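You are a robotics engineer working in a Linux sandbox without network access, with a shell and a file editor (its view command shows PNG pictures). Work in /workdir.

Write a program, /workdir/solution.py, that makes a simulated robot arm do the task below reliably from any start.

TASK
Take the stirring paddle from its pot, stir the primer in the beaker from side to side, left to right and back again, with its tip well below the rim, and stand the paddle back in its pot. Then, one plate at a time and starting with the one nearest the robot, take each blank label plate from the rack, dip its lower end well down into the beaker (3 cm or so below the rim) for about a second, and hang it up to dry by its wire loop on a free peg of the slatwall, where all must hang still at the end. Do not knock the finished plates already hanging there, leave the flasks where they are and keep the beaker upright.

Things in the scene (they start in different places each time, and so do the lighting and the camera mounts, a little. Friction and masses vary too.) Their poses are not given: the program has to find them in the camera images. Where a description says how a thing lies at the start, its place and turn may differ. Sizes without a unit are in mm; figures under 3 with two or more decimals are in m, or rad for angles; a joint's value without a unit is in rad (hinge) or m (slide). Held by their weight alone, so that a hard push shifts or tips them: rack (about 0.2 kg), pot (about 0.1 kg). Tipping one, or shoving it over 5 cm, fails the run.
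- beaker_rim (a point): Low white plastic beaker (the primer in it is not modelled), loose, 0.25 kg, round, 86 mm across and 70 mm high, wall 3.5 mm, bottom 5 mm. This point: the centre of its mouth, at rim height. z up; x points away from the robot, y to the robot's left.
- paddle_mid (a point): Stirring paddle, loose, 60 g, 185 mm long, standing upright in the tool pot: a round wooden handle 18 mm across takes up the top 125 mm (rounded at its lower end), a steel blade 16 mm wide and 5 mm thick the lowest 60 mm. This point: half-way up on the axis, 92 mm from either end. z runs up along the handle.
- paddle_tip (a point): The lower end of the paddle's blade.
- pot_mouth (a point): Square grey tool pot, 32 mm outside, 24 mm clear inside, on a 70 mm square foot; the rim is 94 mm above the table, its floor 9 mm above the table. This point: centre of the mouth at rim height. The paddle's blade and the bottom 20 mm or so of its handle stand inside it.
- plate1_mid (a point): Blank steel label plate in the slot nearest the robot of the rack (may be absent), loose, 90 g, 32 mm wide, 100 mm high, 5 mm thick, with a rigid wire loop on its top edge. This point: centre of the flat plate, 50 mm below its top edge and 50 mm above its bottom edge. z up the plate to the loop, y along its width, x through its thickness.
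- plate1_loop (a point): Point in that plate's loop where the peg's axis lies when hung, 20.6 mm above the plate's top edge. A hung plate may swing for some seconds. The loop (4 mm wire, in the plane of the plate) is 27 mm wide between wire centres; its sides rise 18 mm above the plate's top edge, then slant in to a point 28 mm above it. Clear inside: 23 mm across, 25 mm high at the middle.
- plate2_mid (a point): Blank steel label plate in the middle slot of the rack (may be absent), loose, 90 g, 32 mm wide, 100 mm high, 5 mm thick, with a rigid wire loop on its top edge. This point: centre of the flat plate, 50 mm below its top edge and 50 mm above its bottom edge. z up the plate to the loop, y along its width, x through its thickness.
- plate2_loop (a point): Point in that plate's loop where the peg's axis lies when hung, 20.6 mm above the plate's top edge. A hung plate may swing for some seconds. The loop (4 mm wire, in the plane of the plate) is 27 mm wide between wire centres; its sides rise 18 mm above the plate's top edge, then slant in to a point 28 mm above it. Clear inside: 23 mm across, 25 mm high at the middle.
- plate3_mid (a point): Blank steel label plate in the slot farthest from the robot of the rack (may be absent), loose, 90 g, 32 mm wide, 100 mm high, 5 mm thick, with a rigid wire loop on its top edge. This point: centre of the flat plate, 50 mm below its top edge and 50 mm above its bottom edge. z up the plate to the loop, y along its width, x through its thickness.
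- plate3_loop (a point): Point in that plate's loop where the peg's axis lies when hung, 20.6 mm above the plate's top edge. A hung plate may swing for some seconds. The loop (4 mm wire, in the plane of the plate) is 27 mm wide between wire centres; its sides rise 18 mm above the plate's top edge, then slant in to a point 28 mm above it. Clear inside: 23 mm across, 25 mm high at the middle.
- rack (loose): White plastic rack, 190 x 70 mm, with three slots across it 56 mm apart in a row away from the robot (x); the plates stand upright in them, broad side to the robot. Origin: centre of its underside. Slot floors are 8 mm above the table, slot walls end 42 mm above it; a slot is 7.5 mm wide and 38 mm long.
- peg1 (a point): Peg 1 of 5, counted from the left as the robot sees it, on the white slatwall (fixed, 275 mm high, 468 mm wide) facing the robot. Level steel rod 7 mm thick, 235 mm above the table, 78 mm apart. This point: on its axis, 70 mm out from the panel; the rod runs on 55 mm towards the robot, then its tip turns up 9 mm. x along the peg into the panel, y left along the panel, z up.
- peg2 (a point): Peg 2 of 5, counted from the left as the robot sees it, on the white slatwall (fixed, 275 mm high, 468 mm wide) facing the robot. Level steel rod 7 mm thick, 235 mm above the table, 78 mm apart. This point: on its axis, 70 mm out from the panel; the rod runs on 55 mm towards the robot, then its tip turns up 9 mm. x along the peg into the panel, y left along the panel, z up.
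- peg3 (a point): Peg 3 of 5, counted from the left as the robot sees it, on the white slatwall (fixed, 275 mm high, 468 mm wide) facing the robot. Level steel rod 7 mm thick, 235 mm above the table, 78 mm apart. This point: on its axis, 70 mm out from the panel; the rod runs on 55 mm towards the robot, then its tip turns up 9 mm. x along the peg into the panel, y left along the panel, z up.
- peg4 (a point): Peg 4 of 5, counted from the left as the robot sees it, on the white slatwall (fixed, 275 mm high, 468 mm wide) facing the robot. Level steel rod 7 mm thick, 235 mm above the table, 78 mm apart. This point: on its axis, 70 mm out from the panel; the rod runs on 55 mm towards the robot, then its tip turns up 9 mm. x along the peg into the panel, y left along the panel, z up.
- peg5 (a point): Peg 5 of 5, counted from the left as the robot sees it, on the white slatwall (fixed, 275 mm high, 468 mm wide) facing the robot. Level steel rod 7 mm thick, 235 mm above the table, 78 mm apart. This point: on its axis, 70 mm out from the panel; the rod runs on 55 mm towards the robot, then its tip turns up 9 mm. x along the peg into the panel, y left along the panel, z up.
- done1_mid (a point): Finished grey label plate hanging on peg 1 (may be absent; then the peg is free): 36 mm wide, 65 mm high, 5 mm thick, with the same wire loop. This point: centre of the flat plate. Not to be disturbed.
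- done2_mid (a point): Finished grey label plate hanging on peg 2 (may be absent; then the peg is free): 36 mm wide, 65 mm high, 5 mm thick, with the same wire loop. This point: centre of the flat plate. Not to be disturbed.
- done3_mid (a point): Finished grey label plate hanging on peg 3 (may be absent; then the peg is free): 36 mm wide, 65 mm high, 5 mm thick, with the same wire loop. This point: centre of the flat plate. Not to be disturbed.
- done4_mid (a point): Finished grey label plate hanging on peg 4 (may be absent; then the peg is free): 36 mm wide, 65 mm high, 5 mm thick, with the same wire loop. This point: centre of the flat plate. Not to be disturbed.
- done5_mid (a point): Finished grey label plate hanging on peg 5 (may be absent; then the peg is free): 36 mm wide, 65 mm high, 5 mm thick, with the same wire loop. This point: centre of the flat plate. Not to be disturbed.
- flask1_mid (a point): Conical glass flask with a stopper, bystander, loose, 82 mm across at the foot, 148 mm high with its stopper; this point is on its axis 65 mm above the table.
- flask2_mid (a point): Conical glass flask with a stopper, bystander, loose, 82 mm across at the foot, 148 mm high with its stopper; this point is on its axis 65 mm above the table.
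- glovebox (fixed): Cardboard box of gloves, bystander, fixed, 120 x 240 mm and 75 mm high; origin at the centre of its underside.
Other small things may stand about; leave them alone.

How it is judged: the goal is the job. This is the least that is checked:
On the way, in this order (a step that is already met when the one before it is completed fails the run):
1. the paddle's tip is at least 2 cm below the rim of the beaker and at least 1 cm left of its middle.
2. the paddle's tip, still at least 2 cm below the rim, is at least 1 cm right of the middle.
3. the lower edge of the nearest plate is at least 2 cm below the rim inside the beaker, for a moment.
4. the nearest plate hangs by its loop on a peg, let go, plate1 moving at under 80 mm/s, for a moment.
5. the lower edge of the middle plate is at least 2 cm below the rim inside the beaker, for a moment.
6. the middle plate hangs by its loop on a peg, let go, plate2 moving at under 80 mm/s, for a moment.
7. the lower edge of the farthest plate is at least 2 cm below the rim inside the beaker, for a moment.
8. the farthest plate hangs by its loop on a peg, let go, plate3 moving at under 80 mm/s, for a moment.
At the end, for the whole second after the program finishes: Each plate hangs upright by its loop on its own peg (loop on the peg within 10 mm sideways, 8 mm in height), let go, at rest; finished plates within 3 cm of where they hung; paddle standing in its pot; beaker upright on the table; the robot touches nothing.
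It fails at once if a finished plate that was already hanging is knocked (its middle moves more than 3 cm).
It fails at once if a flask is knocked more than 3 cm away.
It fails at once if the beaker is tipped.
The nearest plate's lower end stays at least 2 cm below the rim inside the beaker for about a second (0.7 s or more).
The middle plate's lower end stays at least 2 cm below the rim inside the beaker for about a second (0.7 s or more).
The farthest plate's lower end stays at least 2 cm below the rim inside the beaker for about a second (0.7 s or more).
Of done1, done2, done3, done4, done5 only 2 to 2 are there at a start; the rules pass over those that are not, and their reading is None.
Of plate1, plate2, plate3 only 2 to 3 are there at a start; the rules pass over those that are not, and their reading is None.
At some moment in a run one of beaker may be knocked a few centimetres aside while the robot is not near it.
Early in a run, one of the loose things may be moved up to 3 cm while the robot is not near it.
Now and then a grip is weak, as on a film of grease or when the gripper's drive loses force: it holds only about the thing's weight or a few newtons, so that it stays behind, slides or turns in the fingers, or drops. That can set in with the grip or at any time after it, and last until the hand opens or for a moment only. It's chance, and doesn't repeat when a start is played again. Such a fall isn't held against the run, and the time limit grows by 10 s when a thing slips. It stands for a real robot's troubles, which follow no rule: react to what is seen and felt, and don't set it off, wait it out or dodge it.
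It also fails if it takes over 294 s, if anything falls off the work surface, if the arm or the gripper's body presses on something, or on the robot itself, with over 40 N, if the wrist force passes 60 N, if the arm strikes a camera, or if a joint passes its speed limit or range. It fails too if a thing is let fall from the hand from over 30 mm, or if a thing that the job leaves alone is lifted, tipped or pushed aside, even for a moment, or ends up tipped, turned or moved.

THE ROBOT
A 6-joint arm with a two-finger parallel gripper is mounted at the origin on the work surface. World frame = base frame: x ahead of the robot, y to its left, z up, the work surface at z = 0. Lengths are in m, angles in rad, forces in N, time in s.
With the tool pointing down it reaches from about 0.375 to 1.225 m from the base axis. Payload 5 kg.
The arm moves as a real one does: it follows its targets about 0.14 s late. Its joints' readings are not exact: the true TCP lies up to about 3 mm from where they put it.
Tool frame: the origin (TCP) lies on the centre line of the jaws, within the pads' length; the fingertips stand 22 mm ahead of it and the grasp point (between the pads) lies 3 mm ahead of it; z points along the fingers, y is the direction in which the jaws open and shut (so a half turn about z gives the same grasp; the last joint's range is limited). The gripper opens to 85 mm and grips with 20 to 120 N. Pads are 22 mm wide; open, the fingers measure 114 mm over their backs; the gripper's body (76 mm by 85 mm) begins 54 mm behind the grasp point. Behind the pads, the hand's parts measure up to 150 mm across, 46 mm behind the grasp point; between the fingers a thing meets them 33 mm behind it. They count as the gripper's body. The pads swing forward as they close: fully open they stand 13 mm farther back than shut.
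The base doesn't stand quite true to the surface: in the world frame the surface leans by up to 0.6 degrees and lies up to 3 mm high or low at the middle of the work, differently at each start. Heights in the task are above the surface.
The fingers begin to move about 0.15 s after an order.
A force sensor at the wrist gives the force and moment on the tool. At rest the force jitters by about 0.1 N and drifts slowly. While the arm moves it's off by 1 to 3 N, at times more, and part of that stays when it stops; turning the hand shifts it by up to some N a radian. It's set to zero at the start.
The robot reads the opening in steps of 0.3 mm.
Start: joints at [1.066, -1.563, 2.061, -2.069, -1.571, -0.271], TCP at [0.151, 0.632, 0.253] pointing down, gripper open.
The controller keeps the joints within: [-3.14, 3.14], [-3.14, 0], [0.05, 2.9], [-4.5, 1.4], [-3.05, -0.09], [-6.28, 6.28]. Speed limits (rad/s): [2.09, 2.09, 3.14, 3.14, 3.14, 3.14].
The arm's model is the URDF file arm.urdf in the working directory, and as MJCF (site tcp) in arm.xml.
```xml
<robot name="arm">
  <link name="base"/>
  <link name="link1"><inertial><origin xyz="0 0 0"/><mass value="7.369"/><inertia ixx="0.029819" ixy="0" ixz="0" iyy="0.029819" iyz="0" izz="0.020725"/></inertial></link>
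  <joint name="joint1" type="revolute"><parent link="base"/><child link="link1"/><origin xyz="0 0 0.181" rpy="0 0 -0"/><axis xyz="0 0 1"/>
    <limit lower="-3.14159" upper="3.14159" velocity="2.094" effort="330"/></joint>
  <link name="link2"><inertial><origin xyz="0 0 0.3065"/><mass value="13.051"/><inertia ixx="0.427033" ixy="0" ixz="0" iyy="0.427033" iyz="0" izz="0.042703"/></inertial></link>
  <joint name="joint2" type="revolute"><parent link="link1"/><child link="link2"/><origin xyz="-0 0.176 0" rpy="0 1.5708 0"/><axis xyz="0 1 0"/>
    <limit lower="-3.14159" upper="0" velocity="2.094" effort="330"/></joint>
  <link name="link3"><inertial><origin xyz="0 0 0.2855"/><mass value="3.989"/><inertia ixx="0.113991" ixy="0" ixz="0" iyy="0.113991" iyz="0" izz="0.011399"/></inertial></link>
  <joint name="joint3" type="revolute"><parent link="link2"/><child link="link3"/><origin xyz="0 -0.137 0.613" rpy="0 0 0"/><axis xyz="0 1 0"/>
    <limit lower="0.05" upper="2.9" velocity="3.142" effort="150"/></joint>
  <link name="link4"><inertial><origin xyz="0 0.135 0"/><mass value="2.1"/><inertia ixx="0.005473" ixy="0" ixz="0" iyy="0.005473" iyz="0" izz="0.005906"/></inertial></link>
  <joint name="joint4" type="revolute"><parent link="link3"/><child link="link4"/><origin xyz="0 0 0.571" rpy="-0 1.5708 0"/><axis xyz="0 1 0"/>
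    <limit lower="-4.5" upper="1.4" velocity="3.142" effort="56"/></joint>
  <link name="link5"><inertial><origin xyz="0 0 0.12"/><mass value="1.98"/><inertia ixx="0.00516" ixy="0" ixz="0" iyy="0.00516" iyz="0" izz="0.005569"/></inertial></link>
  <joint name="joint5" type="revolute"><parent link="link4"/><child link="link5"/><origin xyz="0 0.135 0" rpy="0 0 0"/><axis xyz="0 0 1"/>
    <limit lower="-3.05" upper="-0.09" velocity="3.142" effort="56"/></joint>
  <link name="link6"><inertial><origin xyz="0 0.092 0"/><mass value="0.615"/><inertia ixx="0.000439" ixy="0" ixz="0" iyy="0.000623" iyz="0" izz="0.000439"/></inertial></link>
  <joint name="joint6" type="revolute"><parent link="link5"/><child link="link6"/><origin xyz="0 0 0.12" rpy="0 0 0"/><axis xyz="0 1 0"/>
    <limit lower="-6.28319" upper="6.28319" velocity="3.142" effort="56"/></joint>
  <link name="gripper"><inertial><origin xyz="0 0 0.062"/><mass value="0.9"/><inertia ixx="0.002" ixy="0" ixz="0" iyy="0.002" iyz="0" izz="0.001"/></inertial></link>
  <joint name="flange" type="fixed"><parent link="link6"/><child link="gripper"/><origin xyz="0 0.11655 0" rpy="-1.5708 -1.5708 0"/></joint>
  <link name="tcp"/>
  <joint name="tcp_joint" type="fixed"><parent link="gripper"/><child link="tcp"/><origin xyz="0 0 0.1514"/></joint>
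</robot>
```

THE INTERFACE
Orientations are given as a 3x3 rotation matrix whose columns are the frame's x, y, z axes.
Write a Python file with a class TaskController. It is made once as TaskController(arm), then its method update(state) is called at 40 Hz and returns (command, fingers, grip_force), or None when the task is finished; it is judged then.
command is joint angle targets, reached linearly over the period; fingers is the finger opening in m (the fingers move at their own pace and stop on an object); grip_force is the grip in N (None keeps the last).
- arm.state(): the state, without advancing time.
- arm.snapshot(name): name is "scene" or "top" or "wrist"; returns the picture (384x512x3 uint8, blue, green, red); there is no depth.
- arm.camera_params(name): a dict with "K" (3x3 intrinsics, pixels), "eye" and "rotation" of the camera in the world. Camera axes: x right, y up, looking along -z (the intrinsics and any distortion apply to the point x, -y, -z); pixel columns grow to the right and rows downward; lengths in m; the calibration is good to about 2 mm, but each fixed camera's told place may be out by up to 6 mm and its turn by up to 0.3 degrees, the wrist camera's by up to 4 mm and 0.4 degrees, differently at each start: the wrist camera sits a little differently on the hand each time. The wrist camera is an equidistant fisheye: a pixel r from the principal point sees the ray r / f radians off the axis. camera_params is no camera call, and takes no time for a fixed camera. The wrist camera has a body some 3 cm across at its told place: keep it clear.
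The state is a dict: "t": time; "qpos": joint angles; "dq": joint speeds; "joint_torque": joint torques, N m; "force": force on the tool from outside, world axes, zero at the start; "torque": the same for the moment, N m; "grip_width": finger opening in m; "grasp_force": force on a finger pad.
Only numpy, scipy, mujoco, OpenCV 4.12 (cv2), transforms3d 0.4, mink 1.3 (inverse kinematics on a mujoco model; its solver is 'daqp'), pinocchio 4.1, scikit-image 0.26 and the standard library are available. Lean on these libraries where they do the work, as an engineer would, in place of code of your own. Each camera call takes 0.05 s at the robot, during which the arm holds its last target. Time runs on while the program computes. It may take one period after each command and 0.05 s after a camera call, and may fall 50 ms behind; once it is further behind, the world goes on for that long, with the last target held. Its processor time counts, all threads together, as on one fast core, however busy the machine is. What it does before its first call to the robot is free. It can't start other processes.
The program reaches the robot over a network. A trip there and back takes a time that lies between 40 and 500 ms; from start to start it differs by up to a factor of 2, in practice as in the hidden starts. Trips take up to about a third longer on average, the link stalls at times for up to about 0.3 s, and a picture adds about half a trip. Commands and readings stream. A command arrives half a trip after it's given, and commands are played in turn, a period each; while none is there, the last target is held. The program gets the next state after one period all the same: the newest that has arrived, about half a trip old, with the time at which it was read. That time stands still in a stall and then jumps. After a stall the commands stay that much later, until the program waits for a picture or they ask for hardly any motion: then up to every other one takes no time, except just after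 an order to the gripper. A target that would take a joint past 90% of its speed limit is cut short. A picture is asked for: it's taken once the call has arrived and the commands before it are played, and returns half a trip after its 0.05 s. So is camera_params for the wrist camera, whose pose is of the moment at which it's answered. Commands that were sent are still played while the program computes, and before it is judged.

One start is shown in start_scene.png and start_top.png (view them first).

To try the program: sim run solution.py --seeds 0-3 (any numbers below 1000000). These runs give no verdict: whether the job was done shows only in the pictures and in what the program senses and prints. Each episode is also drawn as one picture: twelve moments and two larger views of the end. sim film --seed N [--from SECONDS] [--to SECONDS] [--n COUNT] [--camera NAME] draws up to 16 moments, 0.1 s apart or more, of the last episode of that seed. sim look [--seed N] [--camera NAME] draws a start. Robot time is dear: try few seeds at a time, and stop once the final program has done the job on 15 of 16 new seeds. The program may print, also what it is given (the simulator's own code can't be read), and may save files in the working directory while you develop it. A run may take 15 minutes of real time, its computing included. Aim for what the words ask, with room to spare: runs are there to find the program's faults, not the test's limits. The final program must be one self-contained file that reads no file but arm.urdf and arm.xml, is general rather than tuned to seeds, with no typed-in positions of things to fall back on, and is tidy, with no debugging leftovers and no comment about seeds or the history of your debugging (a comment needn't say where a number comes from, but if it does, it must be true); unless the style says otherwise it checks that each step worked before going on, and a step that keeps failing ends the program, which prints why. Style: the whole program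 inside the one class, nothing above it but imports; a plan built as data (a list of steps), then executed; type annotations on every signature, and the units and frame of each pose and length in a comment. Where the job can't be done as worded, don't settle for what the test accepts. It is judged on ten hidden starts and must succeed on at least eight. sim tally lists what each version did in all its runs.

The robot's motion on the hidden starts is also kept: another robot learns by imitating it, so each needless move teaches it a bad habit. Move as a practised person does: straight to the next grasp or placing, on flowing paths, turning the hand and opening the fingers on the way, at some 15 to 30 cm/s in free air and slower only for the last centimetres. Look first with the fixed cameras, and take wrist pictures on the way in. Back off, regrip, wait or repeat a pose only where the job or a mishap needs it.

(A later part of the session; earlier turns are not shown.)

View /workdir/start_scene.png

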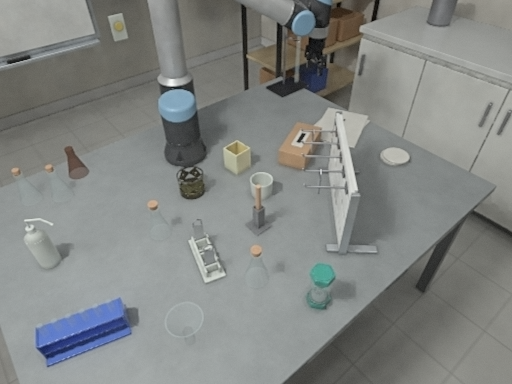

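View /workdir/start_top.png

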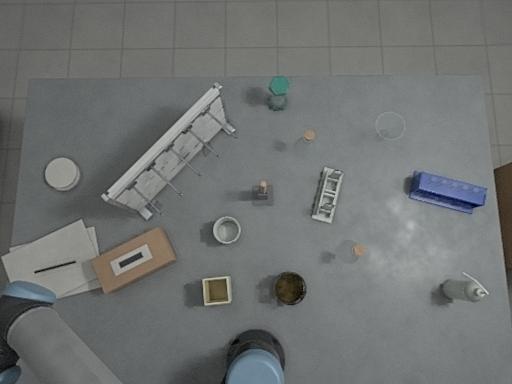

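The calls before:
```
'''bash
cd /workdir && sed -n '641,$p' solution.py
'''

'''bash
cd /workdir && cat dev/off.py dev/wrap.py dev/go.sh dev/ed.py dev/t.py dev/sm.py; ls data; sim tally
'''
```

```text
        for _ in range(60):
            yield
            if self.state["grip_width"] > opening - 0.004:
                return
        raise self.StepFailed("the fingers do not open")

    def require(self, condition: bool, problem: str) -> None:
        if not condition:
            raise self.StepFailed(problem)

    # ---------------------------------------------------------------- motion

    def hand(self) -> np.ndarray:
        """The TCP pose by the joints' newest readings."""
        self.sensed.update(self.state["qpos"])
        return self.sensed.get_transform_frame_to_world("tcp", "site").as_matrix()

    def holding(self, pose: np.ndarray) -> np.ndarray:
        """The TCP pose that puts the load at the given pose."""
        return pose @ np.linalg.inv(self.load.held)

    def command(self, pose: np.ndarray) -> Iterator[None]:
        """Sends one period's TCP pose, and checks that the load is still there."""
        self.target = pose
        self.ik_task.set_target(mink.SE3.from_matrix(pose))
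        for _ in range(2):
            step = mink.solve_ik(self.solver, [self.ik_task], 1.0, "daqp", 1e-6, limits=self.ik_limits)
            self.solver.integrate_inplace(step, 1.0)
        yield
        if self.load is not None and self.state["grip_width"] < self.gripped_width - 0.005:
            self.way_out = []
            raise self.Dropped(f"the {self.load.name} slipped out of the fingers")

    def wait(self, seconds: float) -> Iterator[None]:
        for _ in range(round(seconds / self.PERIOD)):
            yield from self.command(self.target)

    def move(self, *legs: tuple[np.ndarray, float], limit: float = np.inf, settle: bool = True) -> Generator[None, None, bool]:
        """Flows through legs of (TCP pose, speed in m/s) without stopping at the corners.

        If the force changes by more than `limit` (N), goes back to where it did and returns True.
        """
        path = self.smooth_path(self.way_out + list(legs))
        self.way_out = []
        forces = []
        for tick in range(len(path) + 40):
            if tick >= len(path) and (not settle or np.linalg.norm((self.hand() - self.target)[:3, 3]) < 0.002):
                break
            yield from self.command(path[min(tick, len(path) - 1)])
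            forces.append(self.state["force"])
            if np.linalg.norm(forces[-1] - np.median(forces[-16:], axis=0)) > limit:
                yield from self.move((self.hand(), 1.0))
                return True
        return False

    def smooth_path(self, legs: list[tuple[np.ndarray, float]]) -> np.ndarray:
        """TCP poses, one per period: the polyline of the legs, averaged over a sliding window."""
        poses = np.array([self.target] + [pose for pose, _ in legs])
        turns = Rotation.from_matrix(poses[:, :3, :3])
        lengths = np.linalg.norm(np.diff(poses[:, :3, 3], axis=0), axis=1)
        angles = (turns[:-1].inv() * turns[1:]).magnitude()
        spans = np.maximum(np.maximum(lengths / [speed for _, speed in legs], angles / self.TURN_SPEED), 0.001)
        knots = np.r_[0, np.cumsum(spans)]
        half = int(np.clip(2 + 36 * max((lengths / spans).max(), 0.2 * (angles / spans).max()), 2, 12))
        times = np.clip(np.arange(1 - half, knots[-1] / self.PERIOD + half) * self.PERIOD, 0, knots[-1])
        raw = np.tile(np.eye(4), (len(times), 1, 1))
        raw[:, :3, :3] = Slerp(knots, turns)(times).as_matrix()
        raw[:, :3, 3] = np.transpose([np.interp(times, knots, poses[:, axis, 3]) for axis in range(3)])
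        window = np.hanning(2 * half + 1)
        path = convolve1d(raw, window / window.sum(), axis=0, mode="nearest")
        path[:, :3, :3] = Rotation.from_matrix(path[:, :3, :3]).as_matrix()
        return path

    def travel(self, goal: np.ndarray, settle: bool = True) -> Iterator[None]:
        """Goes to a TCP pose on the lowest arch that carries the fingers and their load over what stands between."""
        start = self.way_out[-1][0] if self.way_out else self.target
        lowest = (0, 0, 0.022) if self.load is None else self.load.held[:3, 3]  # tool frame
        ends = np.array([self.apply(pose, np.array(lowest)) for pose in (start, goal)])
        share = np.linspace(0, 1, 21)
        track = ends[0] + share[:, None] * (ends[1] - ends[0])
        heights = track[:, 2].copy()
        for x, y, top, radius in self.uprights(self.load):
            near = np.hypot(track[:, 0] - x, track[:, 1] - y) < radius + 0.04
            heights[near] = np.maximum(heights[near], top + 0.028)
        corners = sorted(ConvexHull(np.c_[np.r_[share, 0, 1], np.r_[heights, -1, -1]]).vertices)[:-2]
        lifts = np.interp(share, share[corners], heights[corners]) - track[:, 2]
        # The hand turns the way that keeps the last joint near the middle of its range.
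        first, last = self.heading(start), self.heading(goal)
        first += 2 * np.pi * round((self.solver.q[0] - self.solver.q[5] - first) / (2 * np.pi))
        tilting = Slerp([0, 1], Rotation.from_matrix([start[:3, :3], (self.pose(rz=first - last) @ goal)[:3, :3]]))
        poses = np.tile(np.eye(4), (len(share), 1, 1))
        poses[:, :3, :3] = (Rotation.from_rotvec(np.outer(share, (0, 0, last - first))) * tilting(share)).as_matrix()
        poses[:, :3, 3] = start[:3, 3] + np.outer(share, (goal - start)[:3, 3]) + np.outer(lifts, (0, 0, 1))
        yield from self.move(*[(pose, self.FAST) for pose in (*poses, goal)], settle=settle)

    def uprights(self, ignored: SimpleNamespace | None) -> list[tuple[float, float, float, float]]:
        """What stands on the table, as upright cylinders (x, y, top, radius), world, m."""
        things = [(x, y, top, radius) for x, y in self.flasks for top, radius in ((0.148, 0.02), (0.07, 0.041))]
        things += [(*self.beaker[:2, 3], self.BEAKER_RIM, 0.043), (*self.pot[:2, 3], self.POT_RIM, 0.02)]
        if ignored is not self.paddle:
            things.append((*self.pot[:2, 3], self.POT_FLOOR + self.PADDLE_LENGTH, 0.012))
        for plate in self.plates:
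            filled = plate is not ignored and not plate.done
            things.append((*self.apply(self.rack, np.array((plate.slot, 0, 0)))[:2], 0.138 if filled else 0.042, 0.016 if filled else 0.035))
        return things

    def crowding(self, poses: list[np.ndarray], opening: float, ignored: SimpleNamespace) -> float:
        """A cost that is zero while the hand at these TCP poses has 25 mm of room and the arm is not folded tight."""
        pegs = [(x, y, z, 0.004) for y in self.PEGS for x, z in ((-0.065, 0.009), (-0.05, 0), (-0.02, 0), (0.02, 0))]
        hanging = [(x, y, z, 0.02) for peg, y in enumerate(self.PEGS) if peg not in self.free
                   for x in (-0.005, 0.03) for z in (-0.03, -0.065, -0.1)]
        panel = [(0.085, y, z, 0.02) for y in np.linspace(-0.23, 0.23, 13) for z in np.linspace(-0.2, 0.025, 6)]
        balls = np.array(pegs + hanging + panel)  # (x, y, z, radius), wall frame
        balls[:, :3] = self.apply(self.wall, balls[:, :3])
        standing = [(x + (radius - 0.006) * np.cos(angle), y + (radius - 0.006) * np.sin(angle), z, 0.006)
                    for x, y, top, radius in self.uprights(ignored) for z in np.arange(top - 0.006, 0.02, -0.025)
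                    for angle in np.linspace(0, 2 * np.pi, round(300 * radius), endpoint=False)]
        balls = np.vstack([balls, standing, *[(x, y, z, 0.0) for x, y in self.glovebox for z in (0.075, 0.045, 0.015)]])
        balls = balls[np.linalg.norm(balls[:, :2] - poses[0][:2, 3], axis=1) < 0.4]
        half = opening / 2
        # Rounded boxes (centre, half size, rounding) for the pads, links, drive, body, wrist and camera, tool frame.
        boxes = np.array([(0, 0, 0.003, 0.011, half + 0.013, 0.019, 0), (0, 0, -0.035, 0.014, half + 0.027, 0.014, 0.006),
                          (0, 0, -0.075, 0.012, 0.062, 0.017, 0.008), (0, 0, -0.1, 0.028, 0.033, 0.039, 0.01),
                          (0, 0, -0.2, 0, 0, 0.04, 0.048), (0, 0, -0.268, 0, 0, 0, 0.075), (*self.mount[:3, 3], 0, 0, 0, 0.026)])
        room, wrist = np.inf, np.inf
        for pose in poses:
            beyond = abs(self.apply(np.linalg.inv(pose), balls[:, :3])[:, None] - boxes[:, :3]) - boxes[:, 3:6]
            gaps = np.linalg.norm(np.maximum(beyond, 0), axis=2) + np.minimum(beyond.max(axis=2), 0) - boxes[:, 6]
            room = min(room, (gaps.min(axis=1) - balls[:, 3]).min(initial=np.inf))
            wrist = min(wrist, np.hypot(*self.apply(pose, np.array((0, 0, -0.268)))[:2]))  # from the base's axis
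        camera = min(self.apply(pose, self.mount[:3, 3])[2] for pose in poses)  # low down it may meet things not modelled
        return 100 * max(0.12 - camera, 0) + 100 * max(0.025 - room, 0) + 2000 * max(0.008 - room, 0) + 30 * max(0.3 - wrist, 0) + 500 * max(0.23 - wrist, 0)

    # ----------------------------------------------------------------- poses

    @staticmethod
    def pose(x: float = 0, y: float = 0, z: float = 0, rx: float = 0, ry: float = 0, rz: float = 0) -> np.ndarray:
        """A pose from a shift (m) and a rotation vector (rad)."""
        pose = np.eye(4)
        pose[:3, :3] = cv2.Rodrigues(np.array([rx, ry, rz], float))[0]
        pose[:3, 3] = x, y, z
        return pose

    def placed(self, point: Sequence[float], yaw: float) -> np.ndarray:
        """An upright pose at a world point (m)."""
        return self.pose(*point, rz=yaw)

    def raised(self, pose: np.ndarray, height: float) -> np.ndarray:
        """The pose shifted along the world's z (m)."""
        return self.pose(z=height) @ pose

    def tool(self, frame: np.ndarray, tilt: float = 0.0) -> np.ndarray:
        """The TCP pose at a frame's origin: fingers down its z, tilted (rad) towards its x, camera on its x side."""
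        return frame @ self.pose(ry=-tilt) @ self.pose(rx=np.pi)

    @staticmethod
    def yaw(pose: np.ndarray) -> float:
        return float(np.arctan2(pose[1, 0], pose[0, 0]))

    @staticmethod
    def heading(tcp: np.ndarray) -> float:
        """The direction (rad from the world's x) of the hand's camera side, however the hand is tilted about its jaws."""
        return float(np.arctan2(tcp[0, 1], -tcp[1, 1]))

    @staticmethod
    def apply(pose: np.ndarray, points: np.ndarray) -> np.ndarray:
        return points @ pose[:3, :3].T + pose[:3, 3]

    # --------------------------------------------------------------- cameras

    @staticmethod
    def camera_pose(params: dict) -> np.ndarray:
        """The camera's pose with x right, y down and z along its view."""
        pose = np.eye(4)
        pose[:3, :3], pose[:3, 3] = params["rotation"] * (1, -1, -1), params["eye"]
        return pose

    def fixed_views(self) -> list[SimpleNamespace]:
        views = []
        for name in ("top", "scene"):
            params = self.arm.camera_params(name)
            view = self.view(self.arm.snapshot(name), params["K"], self.camera_pose(params), None)
            view.wanted = 1 - self.cardboard(view)
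            views.append(view)
        return views

    def wrist_view(self) -> SimpleNamespace:
        image = self.arm.snapshot("wrist")
        self.state = self.arm.state()
        hand = self.hand()
        return self.view(image, self.wrist["K"], hand @ self.mount, hand)

    def view(self, image: np.ndarray, intrinsics: np.ndarray, pose: np.ndarray, hand: np.ndarray | None) -> SimpleNamespace:
        """A picture with its camera and its brightness edges; `hand` is the TCP pose of a wrist picture."""
        colour = cv2.GaussianBlur(image.astype(np.float32), (0, 0), 0.4 if hand is None else 0.8)
        grey = cv2.cvtColor(colour, cv2.COLOR_BGR2GRAY)
        view = SimpleNamespace(colour=colour, grey=np.log(grey + 20), K=intrinsics, pose=pose, hand=hand)
        view.slope, view.fields = self.gradient(grey / 130), self.edge_fields(view.grey)
        return view

    def wood_view(self, view: SimpleNamespace) -> SimpleNamespace:
        """The same view with the edges of wood colour in place of those of brightness."""
        wood = self.woodiness(view)
        return SimpleNamespace(**{**vars(view), "slope": self.gradient(wood), "fields": self.edge_fields(wood)})

    @staticmethod
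    def woodiness(view: SimpleNamespace) -> np.ndarray:
        wood = np.log((view.colour[..., 2] + 20) / (view.colour[..., 0] + 20))
        return wood - np.median(wood[::4, ::4])

    def cardboard(self, view: SimpleNamespace) -> np.ndarray:
        """A mask of the wood-coloured patches too big for a handle or a cork, with the labels on them."""
        mask = np.zeros(view.grey.shape, np.float32)
        brown = np.uint8(cv2.blur(self.woodiness(view), (3, 3)) > 0.14)
        for outline in cv2.findContours(brown, cv2.RETR_EXTERNAL, cv2.CHAIN_APPROX_SIMPLE)[0]:
            if cv2.contourArea(outline) > 700:
                cv2.drawContours(mask, [outline], 0, 1.0, cv2.FILLED)
        return cv2.dilate(mask, np.ones((7, 7)))

    @staticmethod
    def gradient(image: np.ndarray) -> np.ndarray:
        return cv2.merge([cv2.Sobel(image, -1, 1, 0, scale=0.125), cv2.Sobel(image, -1, 0, 1, scale=0.125)])

    def edge_fields(self, image: np.ndarray, faint: float = 0.02) -> list[np.ndarray]:
        """Per pixel the edge direction, as a doubled angle and as a vector; blurred widely and narrowly."""
        x, y = cv2.split(self.gradient(image))
        size = np.sqrt(x * x + y * y + faint ** 2)
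        x, y = x / size, y / size
        field = cv2.merge([x * x - y * y, 2 * x * y, x, y])
        return [cv2.GaussianBlur(field, (size, size), sigma) for size, sigma in ((11, 2.0), (5, 1.0))]

    @staticmethod
    def project(view: SimpleNamespace, points: np.ndarray) -> np.ndarray:
        """Pixels (column, row) of world points (m)."""
        rays = (points - view.pose[:3, 3]) @ view.pose[:3, :3]
        off_axis = np.hypot(rays[..., 0], rays[..., 1]) + 1e-12
        scale = 1 / rays[..., 2] if view.hand is None else np.arctan2(off_axis, rays[..., 2]) / off_axis
        return rays[..., :2] * scale[..., None] * np.diag(view.K)[:2] + view.K[:2, 2]

    # --------------------------------------- rough search, fixed cameras

    def on_plane(self, view: SimpleNamespace, image: np.ndarray, z: float) -> np.ndarray:
        """A fixed camera's image laid on the search grid at height z (m); rows run along x, columns along y."""
        grid = np.array([[0, self.CELL, self.GRID_X[0]], [self.CELL, 0, self.GRID_Y[0]], [0, 0, z], [0, 0, 1]])
        return cv2.warpPerspective(image, view.K @ np.linalg.inv(view.pose)[:3] @ grid, (len(self.GRID_Y), len(self.GRID_X)),
                                   flags=cv2.INTER_LINEAR | cv2.WARP_INVERSE_MAP, borderMode=cv2.BORDER_REPLICATE)

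    def plane_edges(self, view: SimpleNamespace, z: float) -> np.ndarray:
        """Doubled-angle edge directions on the grid, relative to the world's x."""
        field = self.edge_fields(self.on_plane(view, view.grey, z), 0.03)[1][..., :2] * np.float32((-1, 1))
        return field * self.on_plane(view, view.wanted, z)[..., None]
< truncated lines 252-284 >
...      return self.placed((x, y, self.PEG_HEIGHT), yaw)

    def spot_rack(self, views: list[SimpleNamespace]) -> np.ndarray:
        layers = [(0.006, np.linspace(-0.085, 0.085, 10), (-0.035, 0.035), np.pi / 2),
                  (0.006, (-0.095, 0.095), np.linspace(-0.026, 0.026, 4), 0.0),
                  (0.042, np.linspace(-0.055, 0.055, 6), (-0.022, 0.022), np.pi / 2)]
        score, x, y, yaw = self.spot_lines(views, layers, np.arange(-0.8, 0.8, 0.07))
        self.require(score > 1.3, "the rack is not in sight")
        return self.placed((x, y, 0.0), yaw)

    def spot_beaker(self, views: list[SimpleNamespace]) -> np.ndarray:
        angles = np.linspace(0, np.pi, 12, endpoint=False)
        spokes = np.c_[np.cos(angles), np.sin(angles)]
        circle = np.vstack([spokes, -spokes])
        rings = []
        for view in views:
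            grey, field = self.on_plane(view, view.grey, self.BEAKER_RIM), self.plane_edges(view, self.BEAKER_RIM)
            roundness = np.mean([self.mean_at(field @ np.float32((np.cos(2 * angle), np.sin(2 * angle))), 0.0415 * np.array([spoke, -spoke]))
                                 for angle, spoke in zip(angles, spokes)], axis=0)
            whiteness = self.mean_at(grey, 0.041 * circle) - self.mean_at(grey, 0.052 * circle)
            rings.append((roundness + 2 * np.minimum(whiteness, 0.15)) * self.on_plane(view, view.wanted, self.BEAKER_RIM))
        reachable = np.hypot(self.GRID_X[:, None], self.GRID_Y) > 0.35
        score, x, y = self.peak((np.minimum(*rings) + np.mean(rings, axis=0)) * reachable)
        self.require(score > 0.7, "the beaker is not in sight")
        return self.placed((x, y, self.BEAKER_RIM), 0.0)

    def spot_paddle_and_flasks(self, views: list[SimpleNamespace]) -> tuple[np.ndarray, list[tuple[float, float]]]:
        """The pot's pose, from the wooden handle in it, and the flasks' x and y (world, m), from their corks."""
        woods = [cv2.dilate(np.clip(self.woodiness(view) / 0.3, 0, 1) * view.wanted, np.ones((3, 3))) for view in views]

        def wood_at(z: float) -> np.ndarray:
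            return np.minimum(*[self.on_plane(view, wood, z) for view, wood in zip(views, woods)])

        column = np.array([wood_at(z) for z in np.linspace(0.105, 0.19, 6)])
        score, x, y = self.peak(cv2.GaussianBlur(column.min(axis=0) + 0.3 * column.mean(axis=0), (0, 0), 1.2))
        self.require(score > 0.3, "the paddle is not in sight")
        corks, flasks = cv2.GaussianBlur(wood_at(0.144), (0, 0), 3), [(x, y)]
        while len(flasks) < 6:
            corks[np.hypot(self.GRID_X[:, None] - flasks[-1][0], self.GRID_Y - flasks[-1][1]) < 0.045] = 0
            score, *place = self.peak(corks)
            if score < 0.4:
                break
            flasks.append(tuple(place))
        return self.placed((x, y, 0.0), 0.0), flasks[1:]

    # ------------------------------------------------- fine fit, edge models

    def see_wall(self, view: SimpleNamespace, reach: float, shifts: Sequence[float] = (0.0,)) -> None:
        """Refines the wall's pose, which may be out by `reach` and by any of the shifts along its y (m)."""
        wall, score = max((self.fit(view, self.edges["pegs"], self.wall @ self.pose(y=shift), (reach, reach, 0.01, 0.01, 0.006, 2.5 * reach))
                           for shift in shifts), key=lambda fit: fit[1])
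        self.require(score > 0.2, "the pegs are not in sight")
        self.wall = wall

    def see_beaker(self, view: SimpleNamespace, reach: float) -> bool:
        """Updates the beaker's place, which may be out by `reach` (m), if the view shows it."""
        beaker, score = self.fit(view, self.edges["beaker"], self.beaker, (reach, reach, 0.004, 0, 0, 0), samples=5000)
        if score > 0.32:
            self.beaker = self.placed((*beaker[:2, 3], self.pot[2, 3] + self.BEAKER_RIM), 0.0)
        return score > 0.32

    def see_load(self, view: SimpleNamespace) -> None:
        """Measures how the load sits between the pads, where it can slide and turn."""
        thing = self.load
        if thing.held[0, 2] < -0.2:  # seen from the side, a turn in the jaws does not show
            return
        source = self.wood_view(view) if thing is self.paddle else view
        edges, gripped = self.edges[thing.name], view.hand @ thing.held
        steady, steady_score = self.fit(source, edges, gripped, (0.003, 0, 0.004, 0, 0.03, 0), thing.grip_at, 300)
        slid, slid_score = self.fit(source, edges, gripped @ self.pose(z=-0.017), (0.007, 0, 0.025, 0.07, 0.22, 0), thing.grip_at, 8000)
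        if slid_score > max(steady_score + 0.12, 0.55 if thing is self.paddle else 0.3):
            thing.held = np.linalg.inv(view.hand) @ slid
        elif thing is not self.paddle:
            thing.held = np.linalg.inv(view.hand) @ steady

    def fit(self, view: SimpleNamespace, edges: np.ndarray, guess: np.ndarray, reach: Sequence[float],
            pivot: float = 0.0, samples: int = 1500) -> tuple[np.ndarray, float]:
        """The pose near `guess` at which a model's edges best meet the picture's, and a score up to 1.

        `reach` bounds the shift (m) and turn (rad) about the point z = `pivot` (m), in the model's frame.
        """
        reach = np.array(reach, float)
        free = reach > 0
        edges = edges - np.eye(10)[2] * pivot
        guess = guess @ self.pose(z=pivot)
        pixels = self.lay_edges(view, edges, guess)[0]
        edges = edges[((pixels > 2) & (pixels < np.array(view.grey.shape[::-1]) - 3)).all(axis=1)]
        if len(edges) < 10:
            return guess @ self.pose(z=-pivot), 0.0

        laid = self.lay_edges(view, edges, guess)
        gain = np.sqrt((laid[3] ** 2).sum(axis=2).mean(axis=1)) + 1e-9  # pixels per unit of each freedom
        tries = self.random.uniform(-1, 1, (samples, 6)) * reach
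        scores = self.edge_scores(view.fields[0], laid, tries)
        peaks = []
        for _ in range(3):
            seed = tries[scores.argmax()]
            scores[np.linalg.norm((tries - seed) * gain, axis=1) < 5] = -np.inf
            laid = self.lay_edges(view, edges, guess @ self.pose(*seed))
            mean, spread = seed, np.diag(np.minimum(3 / gain, reach / 2) ** 2)
            for sharpness in (0, 0, 1, 1, 1):
                cloud = np.clip(self.random.multivariate_normal(mean, spread, 120), -reach, reach)
                merit = self.edge_scores(view.fields[sharpness], laid, cloud - seed) - 0.02 * ((cloud[:, free] / reach[free]) ** 2).sum(axis=1)
                elite = cloud[np.argsort(merit)[-15:]]
                mean, spread = elite.mean(axis=0), 0.7 * np.cov(elite.T) + 0.3 * spread
            peaks.append((merit.max(), mean))
        change = max(peaks, key=lambda peak: peak[0])[1]

        prior = np.diag(reach[free] ** -2.0)
        for _ in range(3):
            laid = self.lay_edges(view, edges, guess @ self.pose(*change))
            gaps, weights = self.edge_gaps(view, laid)
            rates = (laid[3] * laid[1]).sum(axis=2).T[:, free]
            change[free] += np.linalg.solve(rates.T @ (rates * weights[:, None]) + prior, rates.T @ (weights * gaps) - prior @ change[free])
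        pose = guess @ self.pose(*change)
        return pose @ self.pose(z=-pivot), self.score(view, edges, pose)

    def score(self, view: SimpleNamespace, edges: np.ndarray, pose: np.ndarray) -> float:
        return float(self.edge_scores(view.fields[1], self.lay_edges(view, edges, pose), np.zeros((1, 6)))[0])

    def lay_edges(self, view: SimpleNamespace, edges: np.ndarray, pose: np.ndarray) -> tuple[np.ndarray, ...]:
        """A model's pixels, their normals, the bright side along each (0 if unknown), and pixel rates per freedom."""
        tiny, axes = 1e-4, pose[:3, :3].T
        points, tangents = self.apply(pose, edges[:, :3]), edges[:, 3:6] @ axes
        aside = np.cross(tangents, points - view.pose[:3, 3])
        points = points + aside / np.linalg.norm(aside, axis=1, keepdims=True) * edges[:, 9:]
        nudges = [tangents, edges[:, 6:9] @ axes, *np.broadcast_to(axes[:, None], (3, len(points), 3)),
                  *np.cross(axes[:, None], points - pose[:3, 3])]
        pixels = self.project(view, points)
        rates = (self.project(view, points + tiny * np.array(nudges)) - pixels) / tiny
        normals = rates[0, :, ::-1] * (1, -1) / (np.linalg.norm(rates[0], axis=1, keepdims=True) + 1e-9)
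        return pixels, normals, np.sign((rates[1] * normals).sum(axis=1).round(3)), rates[2:]

    @staticmethod
    def edge_scores(field: np.ndarray, laid: tuple[np.ndarray, ...], changes: np.ndarray) -> np.ndarray:
        """How well the picture's edges agree with a laid model after each small change of its pose."""
        pixels, normals, signs, rates = laid
        x, y = normals.T
        wanted = np.c_[(signs == 0) * (x * x - y * y), (signs == 0) * 2 * x * y, signs * x, signs * y]
        moved = np.float32(changes) @ np.float32(rates.reshape(6, -1)) + np.float32(pixels.ravel())
        found = cv2.remap(field, moved.reshape(len(changes), -1, 2), None, cv2.INTER_LINEAR)
        return found.reshape(len(changes), -1) @ np.float32(wanted.ravel()) / len(pixels)

    @staticmethod
    def edge_gaps(view: SimpleNamespace, laid: tuple[np.ndarray, ...]) -> tuple[np.ndarray, np.ndarray]:
        """Per model point, the distance (pixels) along its normal to the picture's edge, and a robust weight."""
        pixels, normals, signs, _ = laid
        steps = np.linspace(-2.5, 2.5, 21)
        probes = np.float32(pixels[:, None] + steps[:, None] * normals[:, None])
        slopes = (cv2.remap(view.slope, probes, None, cv2.INTER_LINEAR) * normals[:, None]).sum(axis=2)
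        slopes = np.where(signs[:, None] == 0, abs(slopes), slopes * signs[:, None])
        strength = slopes.max(axis=1)
        crest = np.maximum(slopes - 0.7 * strength[:, None], 1e-9)
        gaps = crest @ steps / crest.sum(axis=1)
        found = (strength > 0.006) & (strength > slopes[:, [0, -1]].max(axis=1))
        return gaps, found * np.minimum(strength / 0.03, 1) / (1 + gaps ** 2) * 30 / len(pixels)

    @staticmethod
    def line(corners: Sequence[Sequence[float]], step: float, radius: float = 0, bright: Sequence[float] = (0, 0, 0)) -> np.ndarray:
        """Edge points every `step` along a polyline, or both outlines of a rod, all given in mm.

        A row holds the point (m), its tangent, the direction to the brighter side (or zeros) and the rod's radius (m).
        """
        rows = []
        for start, end in zip(np.array(corners[:-1], float), np.array(corners[1:], float)):
            length = np.linalg.norm(end - start)
            count = max(1, round(length / step))
            rows += [np.r_[(start + (end - start) * (i + 0.5) / count) / 1000, (end - start) / length, bright, side / 1000]
                     for i in range(count) for side in sorted({radius, -radius})]
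        return np.array(rows)

    @staticmethod
    def arc(radius: float, z: float, count: int, bright_inside: bool, first: float = 0, last: float = 2 * np.pi) -> np.ndarray:
        """Edge points on a level circle (mm) round the z axis, in rows like those of `line`."""
        angles = first + (np.arange(count) + 0.5) / count * (last - first)
        out = np.c_[np.cos(angles), np.sin(angles), np.zeros(count)]
        return np.c_[(radius * out + (0, 0, z)) / 1000, np.cross((0, 0, 1), out), -out if bright_inside else out, np.zeros(count)]

    def pad_edges(self, opening: float) -> np.ndarray:
        """The pads as the wrist camera sees them at an opening (m); tool frame, mm."""
        face = opening * 500 + 0.7
        tip = 22 - 57.2 + np.sqrt(57.5 ** 2 - (face - 5.7) ** 2)  # the pads swing on links 57.5 mm long
        return np.vstack([edge for side in (-1, 1) for edge in (
            self.line([(-11, side * face, tip - 25), (-11, side * face, tip), (11, side * face, tip)], 3, bright=(0, -side, 0)),
            self.line([(11, side * face, tip), (11, side * (face + 7), tip)], 0.8),
            self.line([(11, side * (face + 1.3), tip - 30), (11, side * (face + 1.3), tip)], 3, bright=(0, side, 0)),
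            self.line([(11, side * (face + 7), tip - 30), (11, side * (face + 7), tip - 12)], 3, bright=(0, -side, 0)))])

    def edge_models(self) -> dict[str, np.ndarray]:
        """The visible edges of each thing, in its own frame, mm."""
        line, arc, sides = self.line, self.arc, (-1, 1)

        def loop(top: float) -> np.ndarray:
            return line([(0, -13.5, top + 1), (0, -13.5, top + 18), (0, 0, top + 28), (0, 13.5, top + 18), (0, 13.5, top + 1)], 2.5, 2)

        def square(half: float, z: float, step: float) -> np.ndarray:
            return line([(half, half, z), (half, -half, z), (-half, -half, z), (-half, half, z), (half, half, z)], step)

        top_edge = line([(-2.5, -11, 100), (-2.5, 11, 100)], 3)
        models = {
            "pegs": [edge for y in self.PEGS * 1000 for edge in (
                line([(-52, y, 0), (55, y, 0)], 10, 3.5), line([(-65, y, 9), (-55, y, 0)], 5, 3.5),
                line([(-67.5, y - 1.5, 7), (-67.5, y + 1.5, 7)], 1))],
            "finished": [loop(-20.6), line([(0, -18, -21), (0, -18, -85), (0, 18, -85), (0, 18, -21)], 3)],
            "rack": [line([(-95, s * 35, 8), (95, s * 35, 8)], 10, bright=(0, -s, 0)) for s in sides]
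                    + [line([(s * 95, -35, 8), (s * 95, 35, 8)], 6, bright=(-s, 0, 0)) for s in sides]
                    + [line([(x * 1000 + s * offset, -18, 42), (x * 1000 + s * offset, 18, 42)], 9, bright=(s * outward, 0, 0))
                       for x in self.SLOTS for s in sides for offset, outward in ((3.75, 1), (9.75, -1))],
            "slot wall": [line([(s * 3, -14, 34), (s * 3, 14, 34)], 2, bright=(-s, 0, 0)) for s in sides],
            "racked": [loop(100), top_edge] + [line([(2.5, s * 16, 40), (2.5, s * 16, 100)], 8) for s in sides],
            "plate": [loop(100), top_edge, line([(2.5, -16, 80), (2.5, -16, 0), (2.5, 16, 0), (2.5, 16, 80)], 4)],
            "fallen plate": [loop(100), line([(2.5, -16, 100), (2.5, -16, 0), (2.5, 16, 0), (2.5, 16, 100), (2.5, -16, 100)], 3)],
            "fallen paddle": [line([(0, s * 9, 70), (0, s * 9, 183)], 4, bright=(0, -s, 0)) for s in sides]
                             + [line([(0, -5, z), (0, 5, z)], 1.5, bright=(0, 0, inward)) for z, inward in ((60, 1), (186, -1))],
            "blade": [line([(0, -8, 55), (0, -8, 0), (0, 8, 0), (0, 8, 55)], 3)],
            "beaker": [arc(43, 0, 40, True), arc(39.5, 0, 40, False)],
            "pot": [square(35, 5, 6), square(16, 94, 4), square(12, 94, 3)],
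            "handle top": [arc(9, 185, 20, True, np.pi / 2, 3 * np.pi / 2), line([(0, 0, 165), (0, 0, 185)], 4, 9)],
            "paddle": [arc(9, 185, 14, True, np.pi / 2, 3 * np.pi / 2), line([(0, 0, 70), (0, 0, 155)], 5, 9),
                       arc(9, 67, 10, True, -1.2, 1.2)],
        }
        return {name: np.vstack(parts) for name, parts in models.items()}
```

```text
import sys;sys.path.insert(0,'.')
import pickle,numpy as np,time,cv2
from solution import TaskController as C
class Arm:
    def __init__(s,d): s.d=d
    def state(s): return s.d['state']
    def snapshot(s,n): return s.d[n]
    def camera_params(s,n): return s.d[n+'_p']
np.set_printoptions(precision=3,suppress=True,linewidth=200)
class C(C):
    def peak(s,g):
        r=super().peak(g);t=g.copy();t[np.hypot(s.GRID_X[:,None]-r[1],s.GRID_Y-r[2])<.1]=-9;s.pk=getattr(s,'pk',[])+[(r[0],t.max())];return r
    def w(s,f,v):
        s.pk=[];r=f(v);p=np.array(s.pk);s.mg=getattr(s,'mg',[])+list(p[0] if len(p)<10 else p.max(0));return r
    def spot_wall(s,v): return s.w(super().spot_wall,v)
    def spot_rack(s,v): return s.w(super().spot_rack,v)
    def spot_beaker(s,v): return s.w(super().spot_beaker,v)
    def spot_paddle_and_flasks(s,v): return s.w(super().spot_paddle_and_flasks,v)
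if __name__=='__main__':
  for i in range(24):
    c=C(Arm(pickle.load(open(f'data/s{i}.pkl','rb'))));t=time.time();list(c.survey())
    iw=np.linalg.inv(c.wall);g=c.paddle_grasp(c.pot[:3,3]+(0,0,.009))
    print(i,c.wall[:2,3],round(c.yaw(c.wall),2),c.rack[:2,3],c.beaker[:2,3],c.pot[:2,3],np.array(c.mg).round(2),len(c.flasks),'g',round(c.yaw(g),2),round(np.arccos(-g[2,2]),2),round(time.time()-t,2))

import pickle as _pk, time as _tm, traceback as _tb
_Base=TaskController
class TaskController(_Base):
    def __init__(s,arm):
        s.L=dict(views=[],fits=[],trace=[],steps=[]);s.cur='';s.n='%d'%(_tm.time()*1000%1e9);s.nv=0;print('LOG',s.n)
        super().__init__(arm)
    def plan(s):
        def w(d,f):
            def g(*a):
                s.cur=d;s.L['steps'].append((s.state['t'],d));return f(*a)
            return g
        return [(d,w(d,f),t) for d,f,t in super().plan()]
    def view(s,image,K,pose,hand):
        v=super().view(image,K,pose,hand);v.id=len(s.L['views']);s.L['views'].append(dict(image=image,K=K,pose=pose,hand=hand,t=s.state['t'],step=s.cur,w=s.state['grip_width']));return v
    def fit(s,view,edges,guess,reach,pivot=0.,samples=1500):
        k=dict(pivot=pivot,samples=samples)
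        p,q=super().fit(view,edges,guess,reach,**k)
        name=next((n for n,e in s.edges.items() if e is edges),'pads')
        s.L['fits'].append(dict(view=view.id,name=name,edges=edges,guess=guess,reach=reach,k=k,pose=p,score=q));return p,q
    def update(s,st):
        try: r=super().update(st)
        except Exception: print(_tb.format_exc());r=None
        s.sensed.update(st['qpos']);h=s.sensed.get_transform_frame_to_world('tcp','site').as_matrix()
        s.L['trace'].append(np.r_[st['t'],h[:3,3],s.target[:3,3],st['force'],st['grip_width'],st['grasp_force'],s.fingers,s.load is not None,st['torque'],st['qpos']])
        if r is None:
            s.L['fixed']=[s.arm.snapshot(n) for n in('top','scene')]
            
        if r is None or len(s.L['views'])>s.nv:
            s.nv=len(s.L['views']);_pk.dump(s.L,open('/workdir/data/run_%s.pkl'%s.n,'wb'))
        return r
cat /workdir/solution.py /workdir/dev/wrap.py $2 > /workdir/dev/logged.py; sim run /workdir/dev/logged.py --seeds $1
class Ed:
    def __init__(s,p='/workdir/solution.py'): s.p=p;s.s=open(p).read()
    def r(s,a,b):
        assert s.s.count(a)==1,(s.s.count(a),a);s.s=s.s.replace(a,b)
    def between(s,a,b,new):
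        i=s.s.index(a);j=s.s.index(b,i+1);s.s=s.s[:i]+new+s.s[j:]
    def save(s): open(s.p,'w').write(s.s)
from an import *
import time,types
def state(L):
    k=C0(Arm(pickle.load(open('data/s0.pkl','rb'))));vs=[V(v) for v in L['views'][:2]]
    for v in vs: v.wanted=1-k.cardboard(v)
    _,k.flasks=k.spot_paddle_and_flasks(vs);k.overview=vs[0];k.glovebox=np.zeros((0,2))
    g=lambda n,i=0:[f['pose'] for f in L['fits'] if f['name']==n][i]
    k.wall=max([f for f in L['fits'] if f['name']=='pegs' and f['view']==3],key=lambda f:f['score'])['pose'];k.pot=g('pot');k.beaker=g('beaker');k.beaker[2,3]=.07+k.pot[2,3]
    try:k.rack=g('rack')
    except IndexError:k.rack=k.spot_rack(vs)
    k.free=list(np.argsort([f['score'] for f in L['fits'] if f['name']=='finished'])[:3]);v=L['views'][4];k.mount=np.linalg.inv(v['hand'])@v['pose'];return k
if __name__=='__main__':
  ims=[]
  for n,idx,pad in((220334500,[10,12,14],0),(220399165,[12,13],0),(220334703,[6,7],1),(219519772,[6],1),(219592580,[6,12],1),(219519780,[9],0),(219602382,[9],0),(219519673,[8,12,14],0),(220334844,[10],0)):
    L=load(n);k=state(L);th=k.paddle if pad else k.plates[0]
    for i in idx:
        v=V(L['views'][i]);t=time.time();th.pose,q=k.spot_fallen(v,th);t1=time.time()
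        try: w,then=k.rescue_way(th);r=(getattr(then,'__name__',None),round(k.way_cost(w,th),1),'slant %.2f'%np.arccos(-w[0][2,2]),'tilt %.2f'%np.arcsin((np.linalg.inv(w[3])@th.pose)[0,2]))
        except Exception as ex: r=repr(ex)
        print(n,i,round(q,2),th.pose[:3,3],th.pose[2,:3],r,round(t1-t,1),round(time.time()-t1,1))
        im=L['views'][i]['image'].copy();over(im,v,k.edges['fallen '+th.name],th.pose);ims.append(im)
  cv2.imwrite('pics/z.png',np.vstack([np.hstack(ims[j:j+4]) for j in range(0,16,4)]))
from an import *
import glob
ns=sys.argv[1:] or [p[9:-4] for p in sorted(glob.glob('data/run_*'))]
for n in ns:
    L=load(n);T=np.array(L['trace']);st=lambda t:[d for s,d in L['steps'] if s<=t+1e-6][-1]
    F=np.linalg.norm(T[:,7:10],axis=1);ev=[];last=-9
    for i in np.where(F>7.5)[0]:
        if T[i,0]-last>1: j=i+F[i:i+20].argmax();ev.append('%.1f %s %s'%(T[i,0],st(T[i,0])[:9],T[j,7:10].round()))
        last=T[i,0]
    h=T[:,13]>0;sl=[];
    for f in L['fits']:
        if f['name'] in('plate','paddle'):
            pv=c.pose(z=f['k'].get('pivot',0));d=d6(f['guess']@pv,f['pose']@pv)
            if f["k"]["samples"]>3000: d[2]-=17
            if abs(d[:3]).max()>3 or abs(d[3:]).max()>2.5 or f['score']<.38: sl.append('%.1f %s %.2f %s'%(L['views'][f['view']]['t'],f['name'],f['score'],d))
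    low=T[h&(T[:,11]<24),0]
    mn={k:round(min([f['score'] for f in L['fits'] if f['name']==k] or [9]),2) for k in('pads','pegs','rack','beaker','handle top')}
    print(n,'T=%.0f'%T[-1,0],'weak',low[[0,-1]] if len(low) else '',mn,'\n   F:',' ; '.join(e for e in ev),'\n   held:',' ; '.join(sl))
case_0
case_1
case_2
case_3
case_4
case_5
ex_1799217225091.pkl
ex_1799217225252.pkl
ex_1799217227838.pkl
run_217998264.pkl
run_218032157.pkl
run_218210860.pkl
run_218233901.pkl
run_218233922.pkl
run_218235064.pkl
run_218295256.pkl
run_218343924.pkl
run_218354905.pkl
run_218663485.pkl
run_219050550.pkl
run_219050555.pkl
run_219050556.pkl
run_219050558.pkl
run_219316796.pkl
run_219316848.pkl
run_219316959.pkl
run_219316981.pkl
run_219519673.pkl
run_219519772.pkl
run_219519780.pkl
run_219519950.pkl
run_219592580.pkl
run_219602382.pkl
run_220334498.pkl
run_220334500.pkl
run_220334703.pkl
run_220334844.pkl
run_220387017.pkl
run_220399165.pkl
run_220951444.pkl
run_220951537.pkl
run_220951672.pkl
run_220951760.pkl
run_221043670.pkl
run_221053717.pkl
run_221080406.pkl
run_221088326.pkl
s0.pkl
s1.pkl
s10.pkl
s11.pkl
s12.pkl
s13.pkl
s14.pkl
s15.pkl
s16.pkl
s17.pkl
s18.pkl
s19.pkl
s2.pkl
s20.pkl
s21.pkl
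s22.pkl
s23.pkl
s3.pkl
s4.pkl
s5.pkl
s6.pkl
s7.pkl
s8.pkl
s9.pkl
version 1, dev/cap.py: 2 runs, on seeds 0-1; peak wrist force 0 N, highest fall 0 mm, largest shift of a thing to be left alone 0 mm
version 2, dev/cap.py: 22 runs, on seeds 2-23; peak wrist force 0 N, highest fall 0 mm, largest shift of a thing to be left alone 0 mm
version 3, dev/explore.py: 3 runs, on seeds 0-2; peak wrist force 3 N, highest fall 0 mm, largest shift of a thing to be left alone 0 mm
version 4, /workdir/dev/logged.py: 2 runs, on seeds 0-1; peak wrist force 32 N, highest fall 0 mm, largest shift of a thing to be left alone 0 mm
version 5, /workdir/dev/logged.py: 8 runs, on seeds 2-9; peak wrist force 60 N, highest fall 2 mm, largest shift of a thing to be left alone 0 mm
version 6, /workdir/dev/logged.py: 1 runs, on seeds 8; peak wrist force 13 N, highest fall 1 mm, largest shift of a thing to be left alone 4 mm
version 7, /workdir/dev/logged.py: 4 runs, on seeds 10-13; peak wrist force 61 N, highest fall 85 mm, largest shift of a thing to be left alone 0 mm
version 8, /workdir/dev/logged.py: 4 runs, on seeds 10-13; peak wrist force 62 N, highest fall 97 mm, largest shift of a thing to be left alone 0 mm
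version 9, /workdir/dev/logged.py: 6 runs, on seeds 10-15; peak wrist force 63 N, highest fall 81 mm, largest shift of a thing to be left alone 0 mm
version 10, /workdir/dev/logged.py: 6 runs, on seeds 10-15; peak wrist force 44 N, highest fall 118 mm, largest shift of a thing to be left alone 0 mm
version 11, /workdir/dev/logged.py: 8 runs, on seeds 100-107; peak wrist force 63 N, highest fall 1 mm, largest shift of a thing to be left alone 2 mm
The program as it stands hasn't run.
```

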